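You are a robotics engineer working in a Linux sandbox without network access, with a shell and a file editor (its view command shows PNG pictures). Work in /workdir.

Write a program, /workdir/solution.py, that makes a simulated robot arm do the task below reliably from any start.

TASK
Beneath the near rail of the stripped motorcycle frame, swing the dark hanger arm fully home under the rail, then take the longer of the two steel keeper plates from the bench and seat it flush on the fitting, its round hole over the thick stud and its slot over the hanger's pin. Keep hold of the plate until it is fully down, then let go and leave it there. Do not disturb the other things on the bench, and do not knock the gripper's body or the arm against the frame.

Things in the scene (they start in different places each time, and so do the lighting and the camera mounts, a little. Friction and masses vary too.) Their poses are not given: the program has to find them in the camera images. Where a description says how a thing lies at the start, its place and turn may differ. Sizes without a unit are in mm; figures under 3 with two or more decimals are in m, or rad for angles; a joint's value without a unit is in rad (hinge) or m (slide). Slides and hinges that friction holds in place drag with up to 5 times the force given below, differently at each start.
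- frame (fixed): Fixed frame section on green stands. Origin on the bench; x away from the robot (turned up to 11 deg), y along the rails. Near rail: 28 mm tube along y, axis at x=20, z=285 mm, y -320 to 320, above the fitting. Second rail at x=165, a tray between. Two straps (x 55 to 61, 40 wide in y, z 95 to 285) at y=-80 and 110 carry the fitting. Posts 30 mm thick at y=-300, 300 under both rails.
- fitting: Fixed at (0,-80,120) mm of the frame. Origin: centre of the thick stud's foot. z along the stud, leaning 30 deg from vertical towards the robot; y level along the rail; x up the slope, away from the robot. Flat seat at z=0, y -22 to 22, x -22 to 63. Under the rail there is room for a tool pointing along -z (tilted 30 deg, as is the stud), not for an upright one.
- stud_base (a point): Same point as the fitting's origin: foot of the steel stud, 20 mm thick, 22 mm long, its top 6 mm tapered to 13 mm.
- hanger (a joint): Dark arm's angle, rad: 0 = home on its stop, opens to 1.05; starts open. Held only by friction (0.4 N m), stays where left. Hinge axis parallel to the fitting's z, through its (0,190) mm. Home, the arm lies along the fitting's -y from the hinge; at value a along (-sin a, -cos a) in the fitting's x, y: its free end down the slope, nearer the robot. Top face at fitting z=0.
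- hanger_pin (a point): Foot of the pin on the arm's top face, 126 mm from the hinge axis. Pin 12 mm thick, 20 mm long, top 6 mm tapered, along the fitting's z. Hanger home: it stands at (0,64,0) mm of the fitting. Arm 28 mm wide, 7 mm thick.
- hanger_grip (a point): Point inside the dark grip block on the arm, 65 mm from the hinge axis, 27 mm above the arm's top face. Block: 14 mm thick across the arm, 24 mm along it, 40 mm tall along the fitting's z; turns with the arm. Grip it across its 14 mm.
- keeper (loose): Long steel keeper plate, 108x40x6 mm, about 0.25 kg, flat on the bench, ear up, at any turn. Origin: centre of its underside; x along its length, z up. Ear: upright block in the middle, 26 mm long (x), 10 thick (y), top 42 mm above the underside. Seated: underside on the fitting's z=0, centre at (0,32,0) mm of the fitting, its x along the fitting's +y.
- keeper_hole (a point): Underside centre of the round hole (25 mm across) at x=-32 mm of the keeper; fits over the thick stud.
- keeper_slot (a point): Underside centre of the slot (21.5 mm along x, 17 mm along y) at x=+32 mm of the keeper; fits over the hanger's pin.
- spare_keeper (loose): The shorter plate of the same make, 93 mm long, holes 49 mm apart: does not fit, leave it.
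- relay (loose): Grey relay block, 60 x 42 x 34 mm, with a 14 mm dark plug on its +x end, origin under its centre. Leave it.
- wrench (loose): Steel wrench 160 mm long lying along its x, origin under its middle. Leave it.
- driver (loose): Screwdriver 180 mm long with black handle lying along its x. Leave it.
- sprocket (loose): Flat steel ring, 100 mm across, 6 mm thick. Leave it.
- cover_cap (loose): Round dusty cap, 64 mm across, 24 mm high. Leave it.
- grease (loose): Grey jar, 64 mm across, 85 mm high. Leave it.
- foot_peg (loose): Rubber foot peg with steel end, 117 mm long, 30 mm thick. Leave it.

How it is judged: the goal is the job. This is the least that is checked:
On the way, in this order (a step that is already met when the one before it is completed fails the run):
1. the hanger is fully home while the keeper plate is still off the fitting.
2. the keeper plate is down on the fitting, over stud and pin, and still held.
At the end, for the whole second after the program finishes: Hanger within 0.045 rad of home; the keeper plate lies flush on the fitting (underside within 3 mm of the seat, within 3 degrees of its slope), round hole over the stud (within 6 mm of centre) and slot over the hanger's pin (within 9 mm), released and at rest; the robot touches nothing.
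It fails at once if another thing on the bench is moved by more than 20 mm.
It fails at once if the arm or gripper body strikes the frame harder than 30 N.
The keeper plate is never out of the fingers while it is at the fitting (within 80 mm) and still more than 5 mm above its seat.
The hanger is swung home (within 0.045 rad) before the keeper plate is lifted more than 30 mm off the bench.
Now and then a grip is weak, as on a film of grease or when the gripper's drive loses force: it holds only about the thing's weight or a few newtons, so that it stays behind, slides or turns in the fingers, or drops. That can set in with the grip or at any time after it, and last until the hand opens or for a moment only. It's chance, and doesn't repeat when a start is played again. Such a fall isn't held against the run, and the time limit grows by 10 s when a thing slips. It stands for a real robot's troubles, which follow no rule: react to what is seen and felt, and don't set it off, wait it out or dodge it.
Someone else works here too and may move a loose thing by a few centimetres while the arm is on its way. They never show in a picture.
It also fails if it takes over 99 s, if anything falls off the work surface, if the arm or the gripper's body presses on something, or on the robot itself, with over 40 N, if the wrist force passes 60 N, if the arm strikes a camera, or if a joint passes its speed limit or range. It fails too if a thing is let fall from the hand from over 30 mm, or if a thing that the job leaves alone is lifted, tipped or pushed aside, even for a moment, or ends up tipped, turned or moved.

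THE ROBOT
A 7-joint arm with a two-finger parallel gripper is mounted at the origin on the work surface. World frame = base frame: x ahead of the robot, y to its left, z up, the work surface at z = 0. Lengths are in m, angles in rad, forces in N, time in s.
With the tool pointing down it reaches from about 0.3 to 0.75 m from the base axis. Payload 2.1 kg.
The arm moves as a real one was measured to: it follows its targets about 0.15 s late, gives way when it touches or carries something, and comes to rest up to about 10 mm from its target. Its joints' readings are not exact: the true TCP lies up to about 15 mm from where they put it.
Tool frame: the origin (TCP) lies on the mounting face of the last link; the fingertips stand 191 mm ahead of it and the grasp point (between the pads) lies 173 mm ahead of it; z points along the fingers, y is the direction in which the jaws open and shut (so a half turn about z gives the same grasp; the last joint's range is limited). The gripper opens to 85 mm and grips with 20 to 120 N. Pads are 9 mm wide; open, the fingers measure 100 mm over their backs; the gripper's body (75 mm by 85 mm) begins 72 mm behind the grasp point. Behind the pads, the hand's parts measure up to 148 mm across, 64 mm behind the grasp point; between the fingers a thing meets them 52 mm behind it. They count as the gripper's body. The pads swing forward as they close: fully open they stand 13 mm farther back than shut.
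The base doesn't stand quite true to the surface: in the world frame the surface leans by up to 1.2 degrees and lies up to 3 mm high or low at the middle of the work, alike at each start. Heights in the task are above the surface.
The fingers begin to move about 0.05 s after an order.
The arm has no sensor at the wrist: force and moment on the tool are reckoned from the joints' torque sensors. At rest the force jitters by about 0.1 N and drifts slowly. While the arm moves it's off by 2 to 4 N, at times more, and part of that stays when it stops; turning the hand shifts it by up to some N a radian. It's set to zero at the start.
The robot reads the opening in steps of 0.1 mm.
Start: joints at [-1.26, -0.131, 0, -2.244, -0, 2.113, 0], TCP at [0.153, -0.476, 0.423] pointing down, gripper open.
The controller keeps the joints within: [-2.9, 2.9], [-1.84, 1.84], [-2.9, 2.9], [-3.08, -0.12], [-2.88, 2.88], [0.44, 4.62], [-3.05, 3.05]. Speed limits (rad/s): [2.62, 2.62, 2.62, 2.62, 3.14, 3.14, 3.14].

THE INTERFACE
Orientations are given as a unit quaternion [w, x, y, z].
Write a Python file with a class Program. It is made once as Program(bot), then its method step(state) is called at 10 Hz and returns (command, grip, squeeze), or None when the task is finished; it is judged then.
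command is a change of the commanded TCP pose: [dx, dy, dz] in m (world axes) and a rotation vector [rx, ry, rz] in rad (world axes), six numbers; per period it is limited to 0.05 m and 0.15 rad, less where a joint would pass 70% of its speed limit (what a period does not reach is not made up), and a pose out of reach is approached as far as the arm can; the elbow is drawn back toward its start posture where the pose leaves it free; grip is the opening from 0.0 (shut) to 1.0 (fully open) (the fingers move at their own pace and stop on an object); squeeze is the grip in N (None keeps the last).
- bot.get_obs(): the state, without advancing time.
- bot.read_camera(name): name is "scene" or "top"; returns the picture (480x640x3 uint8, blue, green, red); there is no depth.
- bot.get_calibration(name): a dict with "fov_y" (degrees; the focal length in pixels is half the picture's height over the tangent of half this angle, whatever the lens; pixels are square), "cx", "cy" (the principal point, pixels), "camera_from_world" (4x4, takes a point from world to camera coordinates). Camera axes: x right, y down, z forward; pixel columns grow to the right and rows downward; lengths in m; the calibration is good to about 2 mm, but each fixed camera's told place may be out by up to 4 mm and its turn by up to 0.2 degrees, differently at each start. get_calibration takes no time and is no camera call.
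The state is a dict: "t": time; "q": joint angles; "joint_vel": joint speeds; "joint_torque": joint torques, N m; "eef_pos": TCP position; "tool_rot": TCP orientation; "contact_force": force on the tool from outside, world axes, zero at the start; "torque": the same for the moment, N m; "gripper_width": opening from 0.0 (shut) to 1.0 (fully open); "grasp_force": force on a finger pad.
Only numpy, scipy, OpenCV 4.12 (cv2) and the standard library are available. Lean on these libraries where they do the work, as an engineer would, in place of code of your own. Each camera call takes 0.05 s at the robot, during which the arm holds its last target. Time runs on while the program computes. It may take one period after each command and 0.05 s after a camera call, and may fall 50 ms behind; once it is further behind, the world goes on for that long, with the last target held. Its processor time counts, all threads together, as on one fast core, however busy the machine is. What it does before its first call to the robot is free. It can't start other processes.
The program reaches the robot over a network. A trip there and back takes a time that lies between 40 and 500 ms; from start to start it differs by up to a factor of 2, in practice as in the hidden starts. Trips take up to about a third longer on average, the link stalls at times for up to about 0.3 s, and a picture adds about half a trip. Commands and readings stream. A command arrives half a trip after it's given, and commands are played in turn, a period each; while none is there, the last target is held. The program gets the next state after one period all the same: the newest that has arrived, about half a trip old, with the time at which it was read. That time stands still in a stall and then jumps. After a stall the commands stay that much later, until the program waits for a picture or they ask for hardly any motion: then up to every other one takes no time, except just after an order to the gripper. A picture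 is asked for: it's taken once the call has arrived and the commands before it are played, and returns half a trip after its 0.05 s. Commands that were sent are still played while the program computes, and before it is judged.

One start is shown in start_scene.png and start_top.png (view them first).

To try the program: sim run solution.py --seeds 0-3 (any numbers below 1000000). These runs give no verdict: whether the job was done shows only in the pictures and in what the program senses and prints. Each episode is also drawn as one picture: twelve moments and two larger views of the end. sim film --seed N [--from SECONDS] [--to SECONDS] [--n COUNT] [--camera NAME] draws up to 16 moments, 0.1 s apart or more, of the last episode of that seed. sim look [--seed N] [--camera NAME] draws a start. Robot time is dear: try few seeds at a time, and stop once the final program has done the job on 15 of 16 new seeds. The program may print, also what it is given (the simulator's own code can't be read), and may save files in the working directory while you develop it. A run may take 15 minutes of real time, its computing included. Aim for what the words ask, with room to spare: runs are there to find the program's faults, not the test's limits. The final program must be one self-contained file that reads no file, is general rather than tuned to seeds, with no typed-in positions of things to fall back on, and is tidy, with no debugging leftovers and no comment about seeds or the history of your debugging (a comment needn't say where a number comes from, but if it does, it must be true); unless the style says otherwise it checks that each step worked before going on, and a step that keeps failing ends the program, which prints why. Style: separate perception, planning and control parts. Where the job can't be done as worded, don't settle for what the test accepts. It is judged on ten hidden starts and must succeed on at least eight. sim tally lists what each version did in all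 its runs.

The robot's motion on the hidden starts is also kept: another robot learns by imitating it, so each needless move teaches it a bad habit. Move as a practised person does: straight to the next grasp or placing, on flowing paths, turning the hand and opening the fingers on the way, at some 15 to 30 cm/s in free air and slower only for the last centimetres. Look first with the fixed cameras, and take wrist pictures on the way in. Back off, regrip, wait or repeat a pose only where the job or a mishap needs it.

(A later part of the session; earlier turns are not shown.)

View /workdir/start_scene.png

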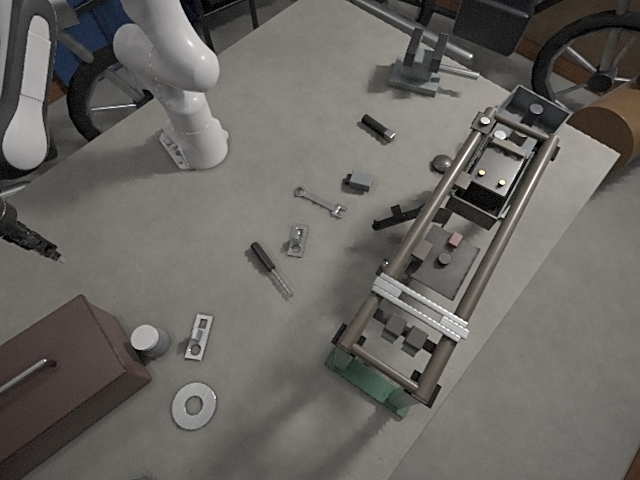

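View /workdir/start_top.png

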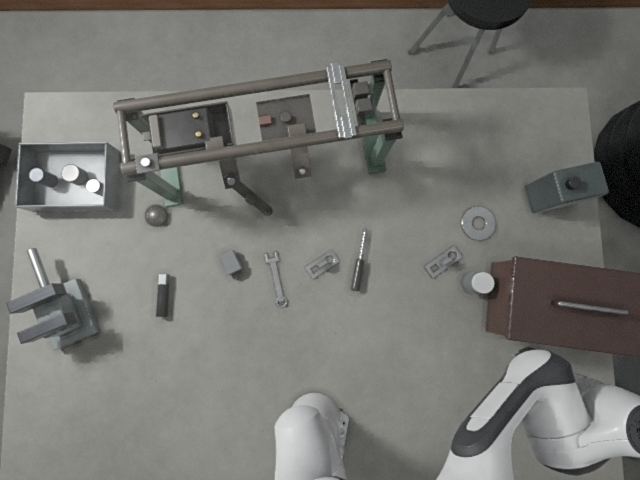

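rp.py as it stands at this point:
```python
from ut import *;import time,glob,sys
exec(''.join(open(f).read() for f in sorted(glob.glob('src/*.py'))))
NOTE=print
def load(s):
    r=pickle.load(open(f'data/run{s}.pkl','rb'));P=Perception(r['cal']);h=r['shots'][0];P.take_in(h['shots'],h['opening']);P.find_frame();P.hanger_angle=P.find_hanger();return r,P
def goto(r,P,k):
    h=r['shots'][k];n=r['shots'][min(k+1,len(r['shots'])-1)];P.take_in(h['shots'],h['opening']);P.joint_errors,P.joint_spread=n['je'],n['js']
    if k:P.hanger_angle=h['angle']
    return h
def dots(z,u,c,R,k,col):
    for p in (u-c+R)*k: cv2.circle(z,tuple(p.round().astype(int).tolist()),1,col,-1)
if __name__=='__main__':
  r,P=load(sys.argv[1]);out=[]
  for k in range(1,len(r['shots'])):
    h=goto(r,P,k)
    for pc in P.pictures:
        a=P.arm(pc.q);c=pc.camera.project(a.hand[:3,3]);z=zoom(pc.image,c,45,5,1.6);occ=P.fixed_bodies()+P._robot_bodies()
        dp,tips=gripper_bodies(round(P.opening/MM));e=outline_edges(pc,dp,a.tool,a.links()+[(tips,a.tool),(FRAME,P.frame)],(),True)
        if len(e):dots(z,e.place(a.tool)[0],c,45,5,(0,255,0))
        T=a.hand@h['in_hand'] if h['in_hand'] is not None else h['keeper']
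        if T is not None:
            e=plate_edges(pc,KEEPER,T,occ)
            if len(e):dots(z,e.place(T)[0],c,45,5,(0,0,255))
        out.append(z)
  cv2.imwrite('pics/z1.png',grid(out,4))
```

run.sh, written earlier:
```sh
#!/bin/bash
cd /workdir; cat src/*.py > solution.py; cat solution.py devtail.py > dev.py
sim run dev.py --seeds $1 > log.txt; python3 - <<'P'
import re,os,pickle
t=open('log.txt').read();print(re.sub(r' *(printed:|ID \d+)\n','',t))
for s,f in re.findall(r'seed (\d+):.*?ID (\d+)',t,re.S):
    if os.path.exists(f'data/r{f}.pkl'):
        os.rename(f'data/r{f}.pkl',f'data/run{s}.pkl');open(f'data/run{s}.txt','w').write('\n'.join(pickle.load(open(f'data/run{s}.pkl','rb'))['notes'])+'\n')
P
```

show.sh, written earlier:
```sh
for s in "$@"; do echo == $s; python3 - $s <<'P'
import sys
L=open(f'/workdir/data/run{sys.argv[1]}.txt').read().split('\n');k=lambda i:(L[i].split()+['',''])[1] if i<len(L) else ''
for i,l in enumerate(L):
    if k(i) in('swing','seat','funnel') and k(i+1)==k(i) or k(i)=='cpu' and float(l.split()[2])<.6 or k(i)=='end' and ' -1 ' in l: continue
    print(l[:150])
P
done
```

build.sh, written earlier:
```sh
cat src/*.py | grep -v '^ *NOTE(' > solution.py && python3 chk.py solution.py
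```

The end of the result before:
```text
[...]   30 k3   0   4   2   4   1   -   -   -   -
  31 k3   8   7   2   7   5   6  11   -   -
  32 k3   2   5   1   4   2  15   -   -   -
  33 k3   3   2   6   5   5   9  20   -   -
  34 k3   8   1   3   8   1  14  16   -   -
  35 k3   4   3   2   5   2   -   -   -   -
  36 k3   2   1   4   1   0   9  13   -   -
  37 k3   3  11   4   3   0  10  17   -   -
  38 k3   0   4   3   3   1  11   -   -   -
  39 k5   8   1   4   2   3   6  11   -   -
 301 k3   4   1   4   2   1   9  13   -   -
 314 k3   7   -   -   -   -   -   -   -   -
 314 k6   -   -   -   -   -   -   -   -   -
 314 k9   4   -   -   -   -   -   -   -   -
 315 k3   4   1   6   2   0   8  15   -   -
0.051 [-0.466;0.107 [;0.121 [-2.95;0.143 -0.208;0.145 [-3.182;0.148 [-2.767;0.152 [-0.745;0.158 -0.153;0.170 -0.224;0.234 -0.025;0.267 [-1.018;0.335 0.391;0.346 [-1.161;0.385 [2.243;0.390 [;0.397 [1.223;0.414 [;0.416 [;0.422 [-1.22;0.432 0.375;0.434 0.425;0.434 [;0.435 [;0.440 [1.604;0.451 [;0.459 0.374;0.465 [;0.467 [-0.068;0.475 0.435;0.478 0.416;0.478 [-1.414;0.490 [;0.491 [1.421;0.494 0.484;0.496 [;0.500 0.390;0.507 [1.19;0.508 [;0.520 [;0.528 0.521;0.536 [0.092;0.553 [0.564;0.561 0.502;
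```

```bash
cd /workdir && ./run.sh 314; ./show.sh 314 | grep -v driver | cut -c1-160 | tail -8
```

```text
seed 314: ran (22.27 s, 2.33 s of it while the program computed)
  peaks (forces smoothed over 0.04 s; joint_speed as a share of its limit): {'wrist_N': 31.07, 'joint_speed': 0.35}; upsets: ['keeper was moved 18 mm at 9.4 s']
    Done: the hanger is home and the keeper is seated.
seed 314 drawn, picture: /workdir/pics/film_114_314.png
1 run

12.80 end 4 [-2.75   2.195 -0.681] [-0.58   0.455  0.126 -2.113  0.209  2.589  0.107]
13.61 shut 7 7.246 69.450 [ 1.971 -0.506 -3.821] [1.381 0.553 4.551]
15.68 hand [0.38  0.072 0.474] [ 0.176 -0.113  0.29  -0.39   0.673 -0.299  0.162] [ -0.212  -1.598   4.326  -5.259  -5.703 -10.281]
15.68 held 0.340
15.68 held 0.340 0.586 1.000 [-2.216  1.069  2.925  0.306 -0.493  0.822]
19.11 seat [-0.075 -0.805  1.012] -6.900 5.808 7.246 69.204
20.86 seated 0.457 0.379 [ 0.476  1.747  0.879  0.579 -0.41   0.069]
```

```bash
cd /workdir && sh build.sh; awk 'length>120' solution.py; grep -n -i -E "NOTE|seed|debug|open\(" solution.py; sim run solution.py --seeds 400-407 | grep -v -E "drawn|printed:"; sim tally | tail -3
```

```text
seed 400: ran (27.79 s, 7.99 s of it while the program computed)
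  peaks (forces smoothed over 0.04 s; joint_speed as a share of its limit): {'wrist_N': 32.55, 'joint_speed': 0.45}
    Trying again: no grasp on the keeper clears the frame.
    Trying again: the keeper was not found lying ear up on the bench.
    Trying again: the keeper was not found lying ear up on the bench.
    Trying again: no grasp on the keeper clears the frame.
    Trying again: the keeper was not found lying ear up on the bench.
    Stopped: pick_keeper failed 4 times because the keeper was not found lying ear up on the bench.
seed 401: ran (22.69 s, 5.6 s of it while the program computed)
  peaks (forces smoothed over 0.04 s; joint_speed as a share of its limit): {'wrist_N': 32.42, 'joint_speed': 0.45}; upsets: ['keeper was moved 19 mm at 4.4 s']
    Trying again: the keeper was not found lying ear up on the bench.
    Trying again: the keeper was not found lying ear up on the bench.
    Trying again: the keeper was not found lying ear up on the bench.
    Stopped: pick_keeper failed 4 times because the keeper was not found lying ear up on the bench.
seed 402: ran (25.61 s, 2.58 s of it while the program computed)
  peaks (forces smoothed over 0.04 s; joint_speed as a share of its limit): {'wrist_N': 27.37, 'joint_speed': 0.45}; upsets: ['keeper was moved 20 mm at 2.9 s']
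    Done: the hanger is home and the keeper is seated.
seed 403: ran (22.25 s, 1.93 s of it while the program computed)
  peaks (forces smoothed over 0.04 s; joint_speed as a share of its limit): {'wrist_N': 26.34, 'joint_speed': 0.36}; upsets: ['keeper was moved 28 mm at 3.3 s']
    Done: the hanger is home and the keeper is seated.
seed 404: ran (20.9 s, 1.85 s of it while the program computed)
  peaks (forces smoothed over 0.04 s; joint_speed as a share of its limit): {'wrist_N': 26.83, 'joint_speed': 0.42}; upsets: ['keeper was moved 27 mm at 3.8 s']
    Done: the hanger is home and the keeper is seated.
seed 405: ran (23.68 s, 2.61 s of it while the program computed)
  peaks (forces smoothed over 0.04 s; joint_speed as a share of its limit): {'wrist_N': 27.03, 'joint_speed': 0.39}
    Done: the hanger is home and the keeper is seated.
seed 406: ran (27.42 s, 3.98 s of it while the program computed)
  peaks (forces smoothed over 0.04 s; joint_speed as a share of its limit): {'wrist_N': 24.04, 'joint_speed': 0.4}
    Done: the hanger is home and the keeper is seated.
seed 407: ran (22.62 s, 1.95 s of it while the program computed)
  peaks (forces smoothed over 0.04 s; joint_speed as a share of its limit): {'wrist_N': 36.62, 'joint_speed': 0.43}
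    Done: the hanger is home and the keeper is seated.
8 run
version 19, solution.py: 16 runs, on seeds 300-315; peak wrist force 40 N, highest fall 51 mm, largest shift of a thing to be left alone 0 mm
version 20, dev.py: 1 runs, on seeds 314; peak wrist force 31 N, highest fall 0 mm, largest shift of a thing to be left alone 0 mm
version 21, solution.py as it stands: 8 runs, on seeds 400-407; peak wrist force 37 N, highest fall 0 mm, largest shift of a thing to be left alone 0 mm
```

```bash
cd /workdir && ls -t pics/film_*_40[01].png; cp $(ls -t pics/film_*_400.png|head -1) pics/a.png; cp $(ls -t pics/film_*_401.png|head -1) pics/b.png; ./run.sh 400-401; ./show.sh 400 401 | cut -c1-170
```

View /workdir/pics/a.png

View /workdir/pics/b.png

```text
pics/film_122_401.png
pics/film_122_400.png
seed 400: ran (20.88 s, 4.12 s of it while the program computed)
  peaks (forces smoothed over 0.04 s; joint_speed as a share of its limit): {'wrist_N': 32.6, 'joint_speed': 0.45}
    Trying again: the keeper was not found lying ear up on the bench.
    Trying again: the keeper was not found lying ear up on the bench.
    Trying again: the keeper was not found lying ear up on the bench.
    Stopped: pick_keeper failed 4 times because the keeper was not found lying ear up on the bench.
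seed 401: ran (22.74 s, 5.63 s of it while the program computed)
  peaks (forces smoothed over 0.04 s; joint_speed as a share of its limit): {'wrist_N': 32.63, 'joint_speed': 0.45}; upsets: ['keeper was moved 19 mm at 4.5 s']
    Trying again: the keeper was not found lying ear up on the bench.
    Trying again: the keeper was not found lying ear up on the bench.
    Trying again: the keeper was not found lying ear up on the bench.
    Stopped: pick_keeper failed 4 times because the keeper was not found lying ear up on the bench.
seed 400 drawn, picture: /workdir/pics/film_124_400.png
seed 401 drawn, picture: /workdir/pics/film_124_401.png
2 run

== 400
0.33 driver 0.152 [0.388 0.44 ]
0.33 driver -0.043 [0.388 0.44 ]
0.33 driver 0.195 [ 0.352 -0.5  ]
0.33 driver 0.206 [ 0.352 -0.5  ]
0.33 driver -0.023 [ 0.356 -0.136]
0.33 driver 0.640 [ 0.356 -0.136]
0.33 start [ 0.538 -0.009 -0.001] 0.620 [ 0.542  0.018 -0.001] 0.238
0.33 cpu 1.099
4.73 hand [-0.908  0.228  1.638] [ 0.188 -0.317  0.111  0.091 -0.42  -0.593 -0.695] [ 0.437 -0.847  2.013 -4.08  -3.671  4.972]
6.03 end 2 [-1.171  1.677 -2.285] [-0.518 -0.058  0.676 -2.591 -0.735  2.722 -0.023]
6.44 shut 3 11.928 68.385 [ 1.529  5.396 -0.542] [ 3.273 -2.429 -9.163]
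8.24 swing -0.005 0.065 -0.005 33.373 32.410 [  0.977 -32.413  -3.836] [ 0.014 -0.182 -0.391] 0.012 71.188
8.74 grasp None [0.003 0.027]
11.22 hand [ 1.294  6.289 -0.173] [ 0.445 -0.426  0.445 -0.056  0.555 -0.715 -1.33 ] [ 0.304 -3.717 -2.104 -6.36  17.932 -7.568]
11.22 seated 0.169 -0.046 [-1.371  0.131 -1.461 -0.095 -1.116  0.227]
11.22 MISHAP the keeper was not found lying ear up on the bench
13.78 hand [ 0.679 -0.184 -0.366] [ 0.262 -0.178  0.525  0.062  0.719 -0.643 -1.089] [ 0.649  2.128  2.276  9.347 -6.741 -5.199]
13.78 seated 0.188 -0.063 [-1.407  0.139 -1.925 -0.067 -1.376 -0.297]
13.78 MISHAP the keeper was not found lying ear up on the bench
16.31 hand [0.252 0.758 0.139] [ 0.298 -0.237  0.608  0.023  0.76  -0.64  -1.203] [  0.18   -1.001   1.053  -8.801 -16.219   2.288]
16.31 seated 0.172 -0.077 [-1.427  0.249 -1.471  0.001 -1.297  0.309]
16.31 MISHAP the keeper was not found lying ear up on the bench
18.83 hand [ 0.447 -0.686 -0.119] [ 0.086 -0.123  0.68   0.084  0.824 -0.6   -1.097] [ 0.58   1.665  0.064  9.603  8.942 -1.497]
18.83 seated 0.187 -0.097 [-1.719  0.041 -1.958 -0.069 -1.157 -0.333]
18.83 MISHAP the keeper was not found lying ear up on the bench

== 401
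0.34 driver 0.107 [0.276 0.384]
0.34 driver -0.020 [0.276 0.384]
0.34 driver 0.497 [ 0.336 -0.12 ]
0.34 start [ 0.561  0.006 -0.002] 0.913 [ 0.573  0.006 -0.002] 0.688
0.34 cpu 1.099
4.88 hand [-5.266  2.316 -2.369] [ 0.377 -0.441  0.177 -0.629  0.57  -0.096  0.612] [ 0.876  0.416  1.398  0.607 -8.045  5.577]
6.17 end 3 [-0.514  0.729 -3.232] [-0.37  -0.032  0.526 -2.6   -0.536  2.791 -0.09 ]
6.67 shut 4 11.928 68.666 [ 1.335  0.36  -0.541] [ 0.812 -7.515 -3.057]
8.47 swing 0.004 0.064 0.000 28.988 21.531 [ -5.89  -21.447  -6.634] [ 0.182 -0.363 -0.486] 0.012 70.496
9.07 grasp None [ 0.012 -0.002]
9.07 cpu 1.392
12.95 hand [-0.195 -1.586  0.855] [ 0.263 -0.486  0.127 -0.53   0.464 -0.158  0.394] [-1.277 -3.045 -1.512 -2.111 17.968 -8.867]
12.95 seated 0.119 -0.084 [-1.962  0.671  0.828  0.119 -0.908  0.665]
12.95 MISHAP the keeper was not found lying ear up on the bench
15.48 hand [-0.687  0.222  0.019] [ 0.318 -0.493  0.122 -0.495  0.441 -0.357  0.244] [-0.273  1.208  1.8    5.811 -6.552 -6.854]
15.48 seated 0.176 -0.059 [-0.936  0.625  0.6    0.124 -0.727  0.549]
15.48 MISHAP the keeper was not found lying ear up on the bench
18.06 hand [ 0.011  0.038 -0.245] [ 0.343 -0.4    0.082 -0.432  0.515 -0.413  0.142] [ 0.412 -1.235  0.45  -7.914 -9.487  2.62 ]
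18.06 seated 0.162 -0.077 [ 0.101  0.51   0.549  0.094 -0.305  0.281]
18.06 MISHAP the keeper was not found lying ear up on the bench
20.61 hand [-0.334  0.024  0.119] [ 0.391 -0.441  0.052 -0.431  0.461 -0.501  0.061] [-0.27   1.597  0.09   7.897  6.128 -0.669]
20.61 seated 0.174 -0.072 [-1.922  0.565  0.815  0.068 -0.623  0.63 ]
20.61 MISHAP the keeper was not found lying ear up on the bench
```

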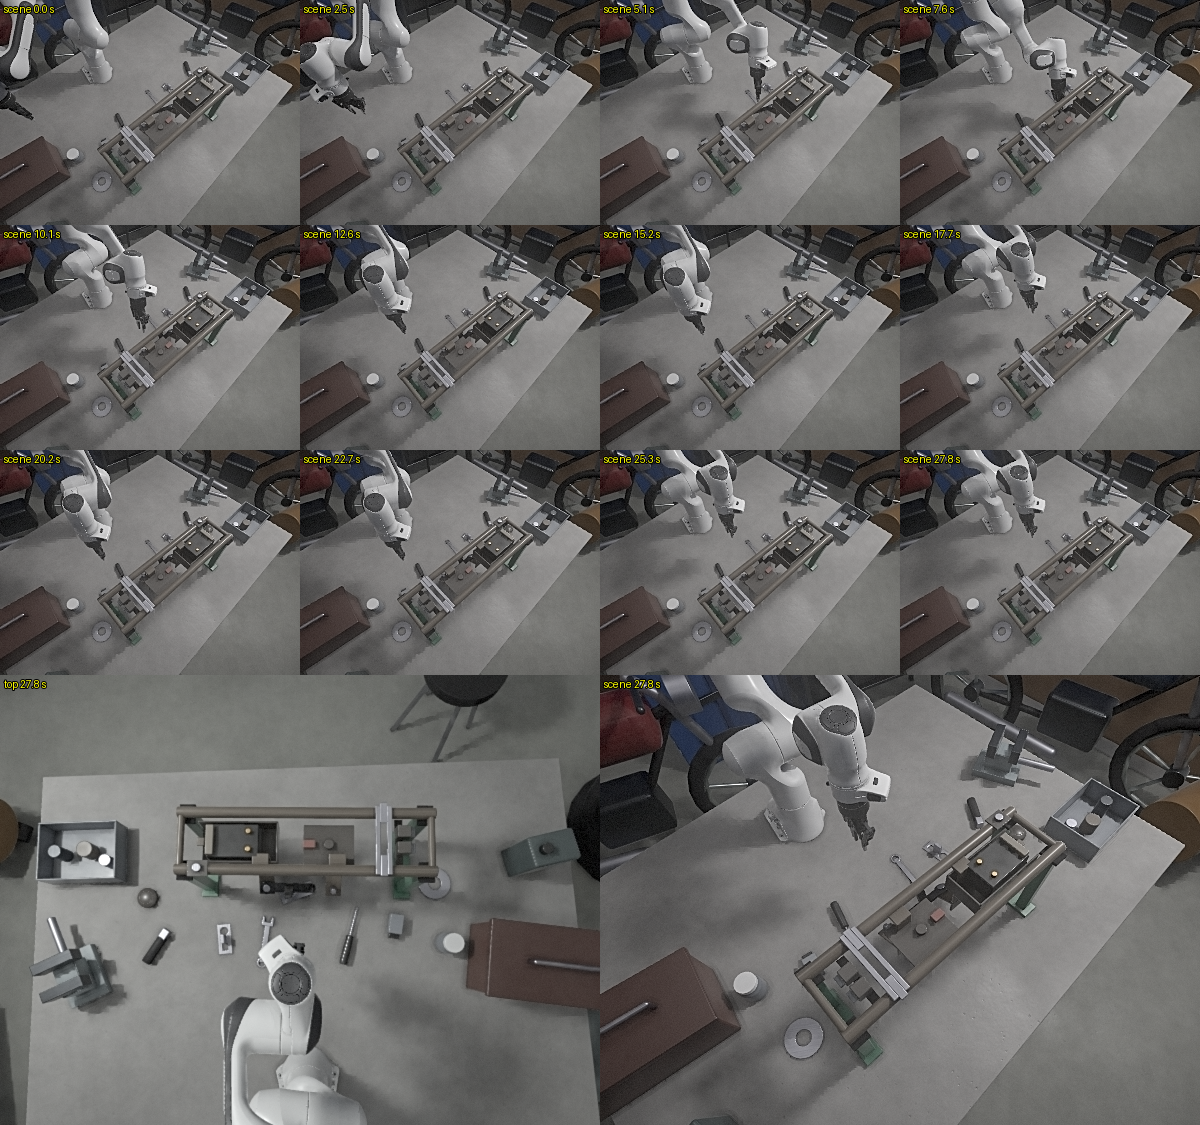

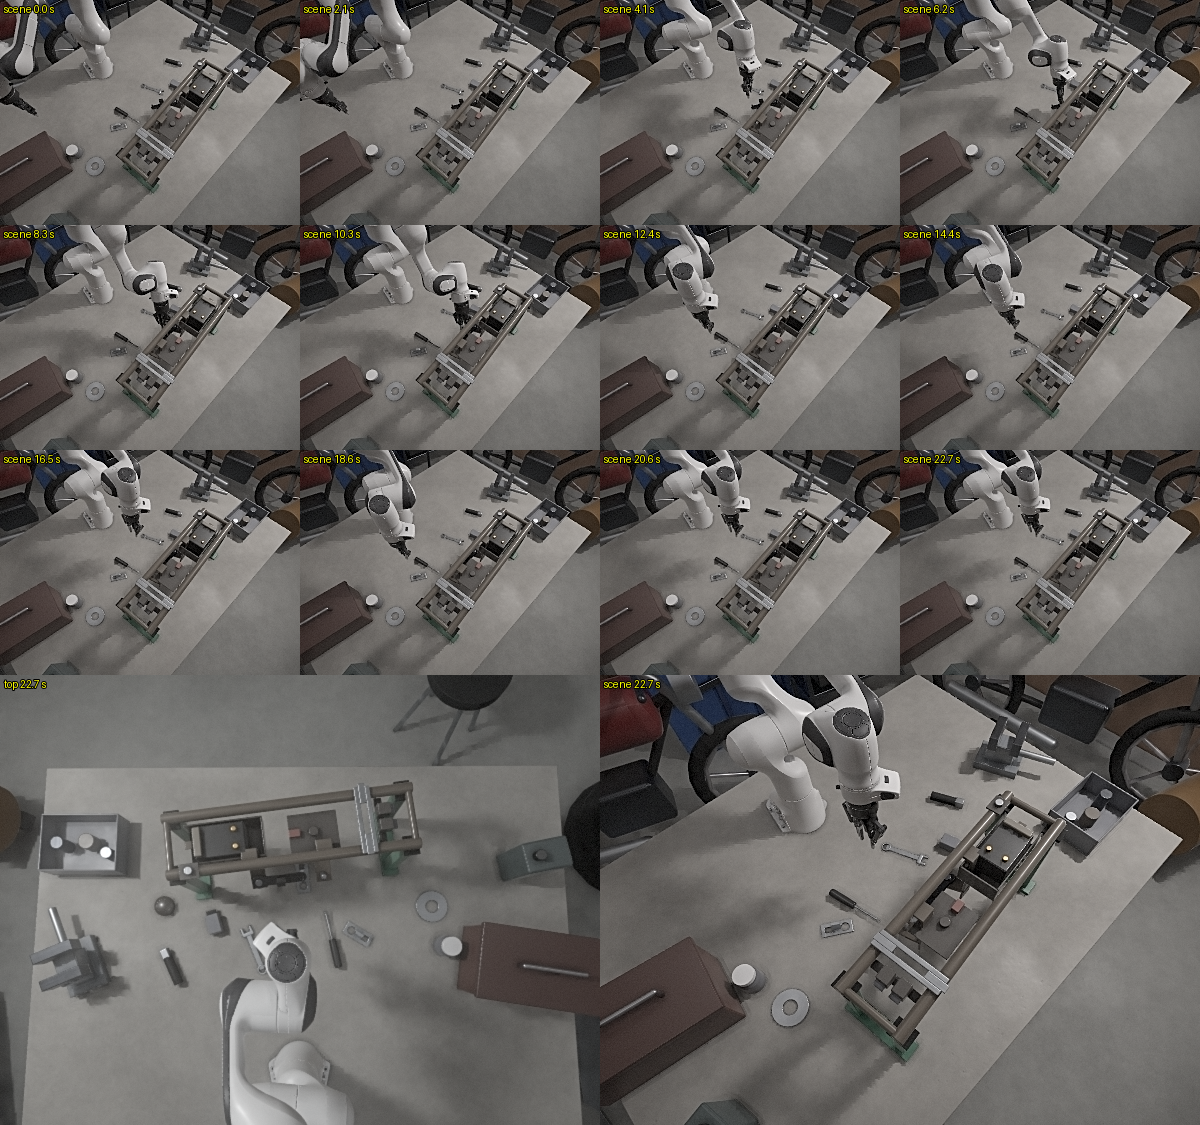

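```bash
cd /workdir && cat src/b_models.py; cat tp4.py; cat > t28.py <<'E'
from rp import *
out=[]
for s in(400,401):
    r,P=load(s);P.find_keeper();K=P.keeper;k=inverse(P.frame)@K;print(s,k[:3,3],np.arctan2(k[1,0],k[0,0])/DEG,np.arctan2(P.frame[1,0],P.frame[0,0])/DEG)
    for n in(0,1,2):
        goto(r,P,n)
        for pc in P.pictures:
            c=pc.camera.project(K[:3,3]);z=zoom(pc.image,c,40,4,2);e=plate_edges(pc,KEEPER,K,P.fixed_bodies()+P._robot_bodies())
            if len(e) and n==0:dots(z,e.place(K)[0][::2],c,40,4,(0,0,255))
            out.append(z)
cv2.imwrite('pics/z1.png',grid(out,6))
E
python3 t28.py
```

View /workdir/pics/z1.png

```text


# ----------------------------------------------------------------------------------------------
# Models of the frame, the hanger, the plates and the robot
# ----------------------------------------------------------------------------------------------

FITTING = pose((0, -80 * MM, 120 * MM), (0, -30 * DEG, 0))      # in the frame
HINGE = FITTING @ pose((0, 190 * MM, 0))                        # in the frame
SEATED = FITTING @ planar(0, 32 * MM, 90 * DEG)                 # the keeper, in the frame
RED_BLOCK = np.array([92, -10, 259]) * MM                       # on the frame's tray
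HANGER_OPEN = 1.05
HANGER_GRIP = np.array([0, -65, 27]) * MM                       # in the hanger
STUD_LENGTH = 22 * MM
PLATE_TOP = 6 * MM
EAR_THICKNESS = 10 * MM
BLOCK_THICKNESS = 14 * MM

FRAME_OUTLINE = Body(
    [cylinder((x, -320, 285), (x, 320, 285), 14) for x in (20, 165)]
    + [cylinder((25, y, 285), (160, y, 285), 9) for y in (-310, 310)]
    + [box((20, 60), (y - 20, y + 20), (282, 288)) for y in (-80, 110)]
    + [box((82, 102), (-25, 5), (248, 260)),
       apply(FITTING, box((-22, 63), (-22, 22), (-6, 0))),
       apply(FITTING, box((-22, 63), (168, 212), (-13, -7))),
       apply(FITTING, cylinder((0, 190, 1), (0, 190, 5), 10))])
FRAME_FILLING = Body(
    [box((55, 61), (y - 20, y + 20), (95, 282)) for y in (-80, 110)]
    + [box((43, 143), (-120, 4), (241, 244)), box((42, 142), (75, 255), (190, 284)),
       box((5, 180), (-215, -165), (295, 308)), box((35, 150), (-250, -205), (250, 290)),
       box((0, 40), (240, 290), (290, 318))])
FRAME_STANDS = Body(
    [box((x - 15, x + 15), (y - 15, y + 15), (0, 255)) for x in (20, 165) for y in (-300, 300)]
    + [box((x - 22, x + 22), (y - 20, y + 20), (250, 272)) for x in (20, 165) for y in (-300, 300)]
    + [box((-12, 197), (y - 25, y + 25), (0, 14)) for y in (-300, 300)])
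STUD = Body([apply(FITTING, cylinder((0, 0, 0), (0, 0, 22), 10))])
FRAME = Body(FRAME_OUTLINE.solids + FRAME_FILLING.solids + FRAME_STANDS.solids + STUD.solids)

HANGER = Body([np.r_[cylinder((0, 0, -7), (0, 0, 0), 14), cylinder((0, -126, -7), (0, -126, 0), 14)],
               box((-7, 7), (-77, -53), (0, 40)), cylinder((0, -126, 0), (0, -126, 18), 6)])


def hanger_pose(frame, angle):
    return frame @ HINGE @ planar(0, 0, -angle)


def plate_body(length, hole_x):
    rim = 5.5
    return Body([box((-13, 13), (-5, 5), (6, 42))],
                [rectangle((-length / 2, length / 2), (-20, 20), rim), ring((-hole_x, 0, rim), 12.5),
                 rectangle((hole_x - 10.75, hole_x + 10.75), (-8.5, 8.5), rim),
                 rectangle((-13, 13), (-5, 5), 42)])


KEEPER = plate_body(108, 32)
SPARE = plate_body(93, 24.5)
END_SHAPES = [[Body(KEEPER.solids, [line]) for line in (        # either opening, at either end
    ring((x, 0, 3), 12.5, 2, 24), rectangle((x - 10.75, x + 10.75), (-8.5, 8.5), 3))] for x in (-32, 32)]
SPINE = np.outer(np.arange(-45, 46, 15), (MM, 0, 0))            # along the keeper's middle
EAR = pose((0, 0, 28 * MM))                                     # where the pads hold the keeper
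HALF_TURN = planar(0, 0, np.pi)

# The screwdriver, from the middle of its handle. Its shaft stands high enough for a plate to lie under it.
DRIVER = Body([cylinder((-44, 0, 12), (44, 0, 12), 12), cylinder((44, 0, 12), (136, 0, 12), 4)])
DRIVER_AXIS = np.outer(np.arange(-36, 137, 4), (MM, 0, 0))
DRIVER_RADII = np.where(DRIVER_AXIS[:, 0] < 40 * MM, 12 * MM, 4 * MM)
SHAFT_TOP = 16 * MM

IN_REACH = (0.22, 0.72), (-0.5, 0.5)                            # the bench's x and y that the arm can work on
STROKE = 85 * MM
GRASP_POINT = pose((0, 0, 173 * MM))                            # in the tool frame
FINGERTIP = 18 * MM                                             # ahead of the grasp point
JOINT_RANGE = np.array([[-2.9, 2.9], [-1.84, 1.84], [-2.9, 2.9], [-3.08, -0.12],
                        [-2.88, 2.88], [0.44, 4.62], [-3.05, 3.05]])
JOINT_SPEEDS = np.array([2.62, 2.62, 2.62, 2.62, 3.14, 3.14, 3.14])
JOINT_ORIGINS = [pose((a, 0, 0), (alpha * DEG, 0, 0)) @ pose((0, 0, d)) for a, d, alpha in (
    (0, 0.333, 0), (0, 0, -90), (0, 0.316, 90), (0.0825, 0, 90), (-0.0825, 0.384, -90), (0, 0, 90),
    (0.088, 0, 90))]
FLANGE = pose((0, 0, 0.107))
TOOL_STIFFNESS = np.diag([750.0] * 3 + [15.0] * 3)
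JOINT_STIFFNESS = np.diag([40.0, 30, 50, 25, 35, 25, 10])


class ArmPose:
    """Poses of the arm's parts at given joint angles."""

    def __init__(self, q):
        self.q, self.joints, T = q, [], np.eye(4)
        for origin, angle in zip(JOINT_ORIGINS, q):
            T = T @ origin @ planar(0, 0, angle)
            self.joints.append(T)
        self.forearm = self.joints[4]
        self.wrist = self.joints[5] @ JOINT_ORIGINS[6]
        self.tool = T @ FLANGE
        self.hand = self.tool @ GRASP_POINT

    def jacobian(self, T):
        """Of the motion of a pose T that is fixed to the tool."""
        joints = np.array(self.joints)
        axes = joints[:, :3, 2]
        return np.c_[np.cross(axes, T[:3, 3] - joints[:, :3, 3]), axes].T

    def give(self):
        """How far the hand yields to torques at the joints."""
        at_tool = self.jacobian(self.tool)
        return self.jacobian(self.hand) @ inverse(at_tool.T @ TOOL_STIFFNESS @ at_tool + JOINT_STIFFNESS)

    def stiffness_along(self, direction):
        """Of the hand when it is free to dodge sideways and turn, and when it is not."""
        compliance = self.give() @ self.jacobian(self.hand).T
        return (1 / (direction @ compliance[:3, :3] @ direction),
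                np.linalg.norm(inverse(compliance)[:3, :3] @ direction))

    def links(self):
        return [(FOREARM, self.forearm), (WRIST, self.wrist), (LAST_LINK, self.tool)]


FOREARM = Body([cylinder((0, 0, -400), (0, 0, -200), 60), box((-45, 45), (45, 128), (-260, 48))])
WRIST = Body([cylinder((0, 0, -60), (0, 0, 55), 44), cylinder((-88, -60, 0), (-88, 52, 0), 48),
              box((-88, 0), (-40, 45), (-45, 45))])
WRIST_CAP = Body([np.r_[apply(pose((0.3 * MM, 0, -71.6 * MM), (0, -11.6 * DEG, 0)), ring((0, 0, 0), 34, 2, 24)),
                        ring((0, 0, -75.3), 20)]])
LAST_LINK = Body([cylinder((0, 0, -55), (0, 0, 0), 44),
                  apply(planar(0, 0, 45 * DEG), box((0, 88), (-32, 32), (-55, -7)))])


@lru_cache(None)
def gripper_bodies(opening_mm):
    """The gripper's dark parts and its bright fingertips, in the tool frame, up to half open."""
    def link(a, b, radius, half_width):
        return np.concatenate([ring((x, *end), radius, 0, 8) for end in (a, b) for x in (-half_width, half_width)])

    y, shut = opening_mm / 2, (42.5 - opening_mm) / 32.2
    z, elbow = 2 * shut, (60.7 - 3.6 * shut, 76.1 + 7.9 * shut)
    finger = [link((13.1, 75.9), (y + 8.3, 127.6 + z), 5.9, 11.3), link((31, 67), elbow, 3.9, 5.9),
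              link(elbow, (y + 26.1, 121.2 + z), 5.6, 11.5),
              link((y + 26.1, 121.2 + z), (y + 8.3, 125.2 + z), 5, 11.5),
              box((-7.5, 7.5), (y + 6.8, y + 13), (128, 163.8 + z))]
    body = [cylinder((0, 0, 0), (0, 0, 46.1), 36.1),
            np.r_[box((-16.4, 16.4), (-33.8, 33.8), (50, 75)), box((-16.4, 16.4), (-19, 19), (95.5,))]]
    tip = box((-7, 7), (y, y + 7), (136, 189 + z))
    return Body(body + finger + [part * (1, -1, 1) for part in finger]), Body([tip, tip * (1, -1, 1)])


def robot_bodies(arm, opening):
    return arm.links() + [(part, arm.tool) for part in gripper_bodies(round(opening / MM))]
from rp import *
from multiprocessing import Pool
import rp
NOTE=lambda *a:None
q0=L(0)['obs']['q'];r0,P0=load(29)
def one(i):
    rng=np.random.default_rng(i);P=pickle.loads(pickle.dumps(P0));pass
    while 1:
        P.frame=planar(rng.uniform(.52,.66),rng.uniform(-.15,.16),rng.uniform(-11,11)*DEG);P.bench=np.eye(4);P.hanger_angle=rng.uniform(.45,1)
        k=planar(rng.uniform(.36,.59),rng.uniform(-.37,.37),rng.uniform(-np.pi,np.pi))
        if FRAME.distance(apply(inverse(P.frame)@k,KEEPER_POINTS)).min()>.01 and np.hypot(*k[:2,3])<.62 and -.08<(inverse(P.frame)@k)[0,3]<0.01:break
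    head=f"{i} {P.frame[:2,3].round(2)} {(inverse(P.frame)@k)[:2,3].round(3)} {np.degrees(np.arctan2(*(inverse(P.frame)@k)[[1,0],0]))%180:.0f}"
    pl=Planner(P,q0);p,h=pl.hanger_approach(q0,ArmPose(q0).hand,0)
    if not p:return head+' NO HANGER'
    q=pl._joints_along(p.q,[(hanger_pose(P.frame,a)@h) for a in np.linspace(P.hanger_angle,0,20)],[.15]*20)[-1].q;P.hanger_angle=0;st=(hanger_pose(P.frame,0)@h)
    rest=lambda q,T:pl._joints_along(q,[T]*3,[.3]*3)[-1].q;leave=.04
    for n in range(2):
        t=time.process_time();pk=pl.pick(q,st,k,leave)
        if not pk:return head+' NO GRASP'
        v=pl.to_viewpoint(q,st,leave,pk,k);t1=time.process_time()
        if not v:return head+' NO VIEW'
        pk=pl.pick(rest(v.q,v.poses[-1]),v.poses[-1],k,0);t2=time.process_time()
        if not pk:return head+' NO GRASP2'
        g=pk.grasp;ih=pinched(k,g);q=rest(pk.reach.q,g)
        head+=f" | lean {(np.arcsin((inverse(k)@g)[:2,2])/DEG).round()} {len(pk.reach.poses)} c{pk.reach.clearance*1e3:.0f} q3 {q[2]:.1f} cpu {t1-t:.1f} {t2-t1:.1f}"
        if pk.direct:break
        d=pl.setting_down(q,g,ih)
        if not d:return head+' NO DOWN'
        k=shifted(d.poses[-1]@ih,-UP*HOVER);st=k@inverse(ih);q=rest(d.q,st);b=pl.standing_back(q,st,.04,k[:3,3])
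        if not b:return head+' NO BACK'
        head+=f' down c{d.clearance*1e3:.0f} q3 {q[2]:.1f} back c{b.clearance*1e3:.0f}';st=b.poses[-1];q=rest(b.q,st);leave=0;head+=f' {q.round(1)}'
    c=pl.carry(q,g,ih)
    if not c:return head+' NO CARRY'
    s=pl.lining_up(c.q,c.poses[-1],ih)
    if not s:return head+' NO LINE'
    return f"{head} seat c{c.clearance*1e3:.0f} {s.clearance*1e3:.0f} q3 {s.q[2]:.1f} cost {pl._seating_cost(c.q,ih):.0f}"
if __name__=='__main__':
    for l in Pool(4).map(one,eval(sys.argv[1])):print(l)
400 [0.0032 0.0272 0.    ] 111.22174421021718 -2.4949176849313672
401 [ 0.0116 -0.0018  0.    ] -1.6394948643318832 7.356146884265569
```

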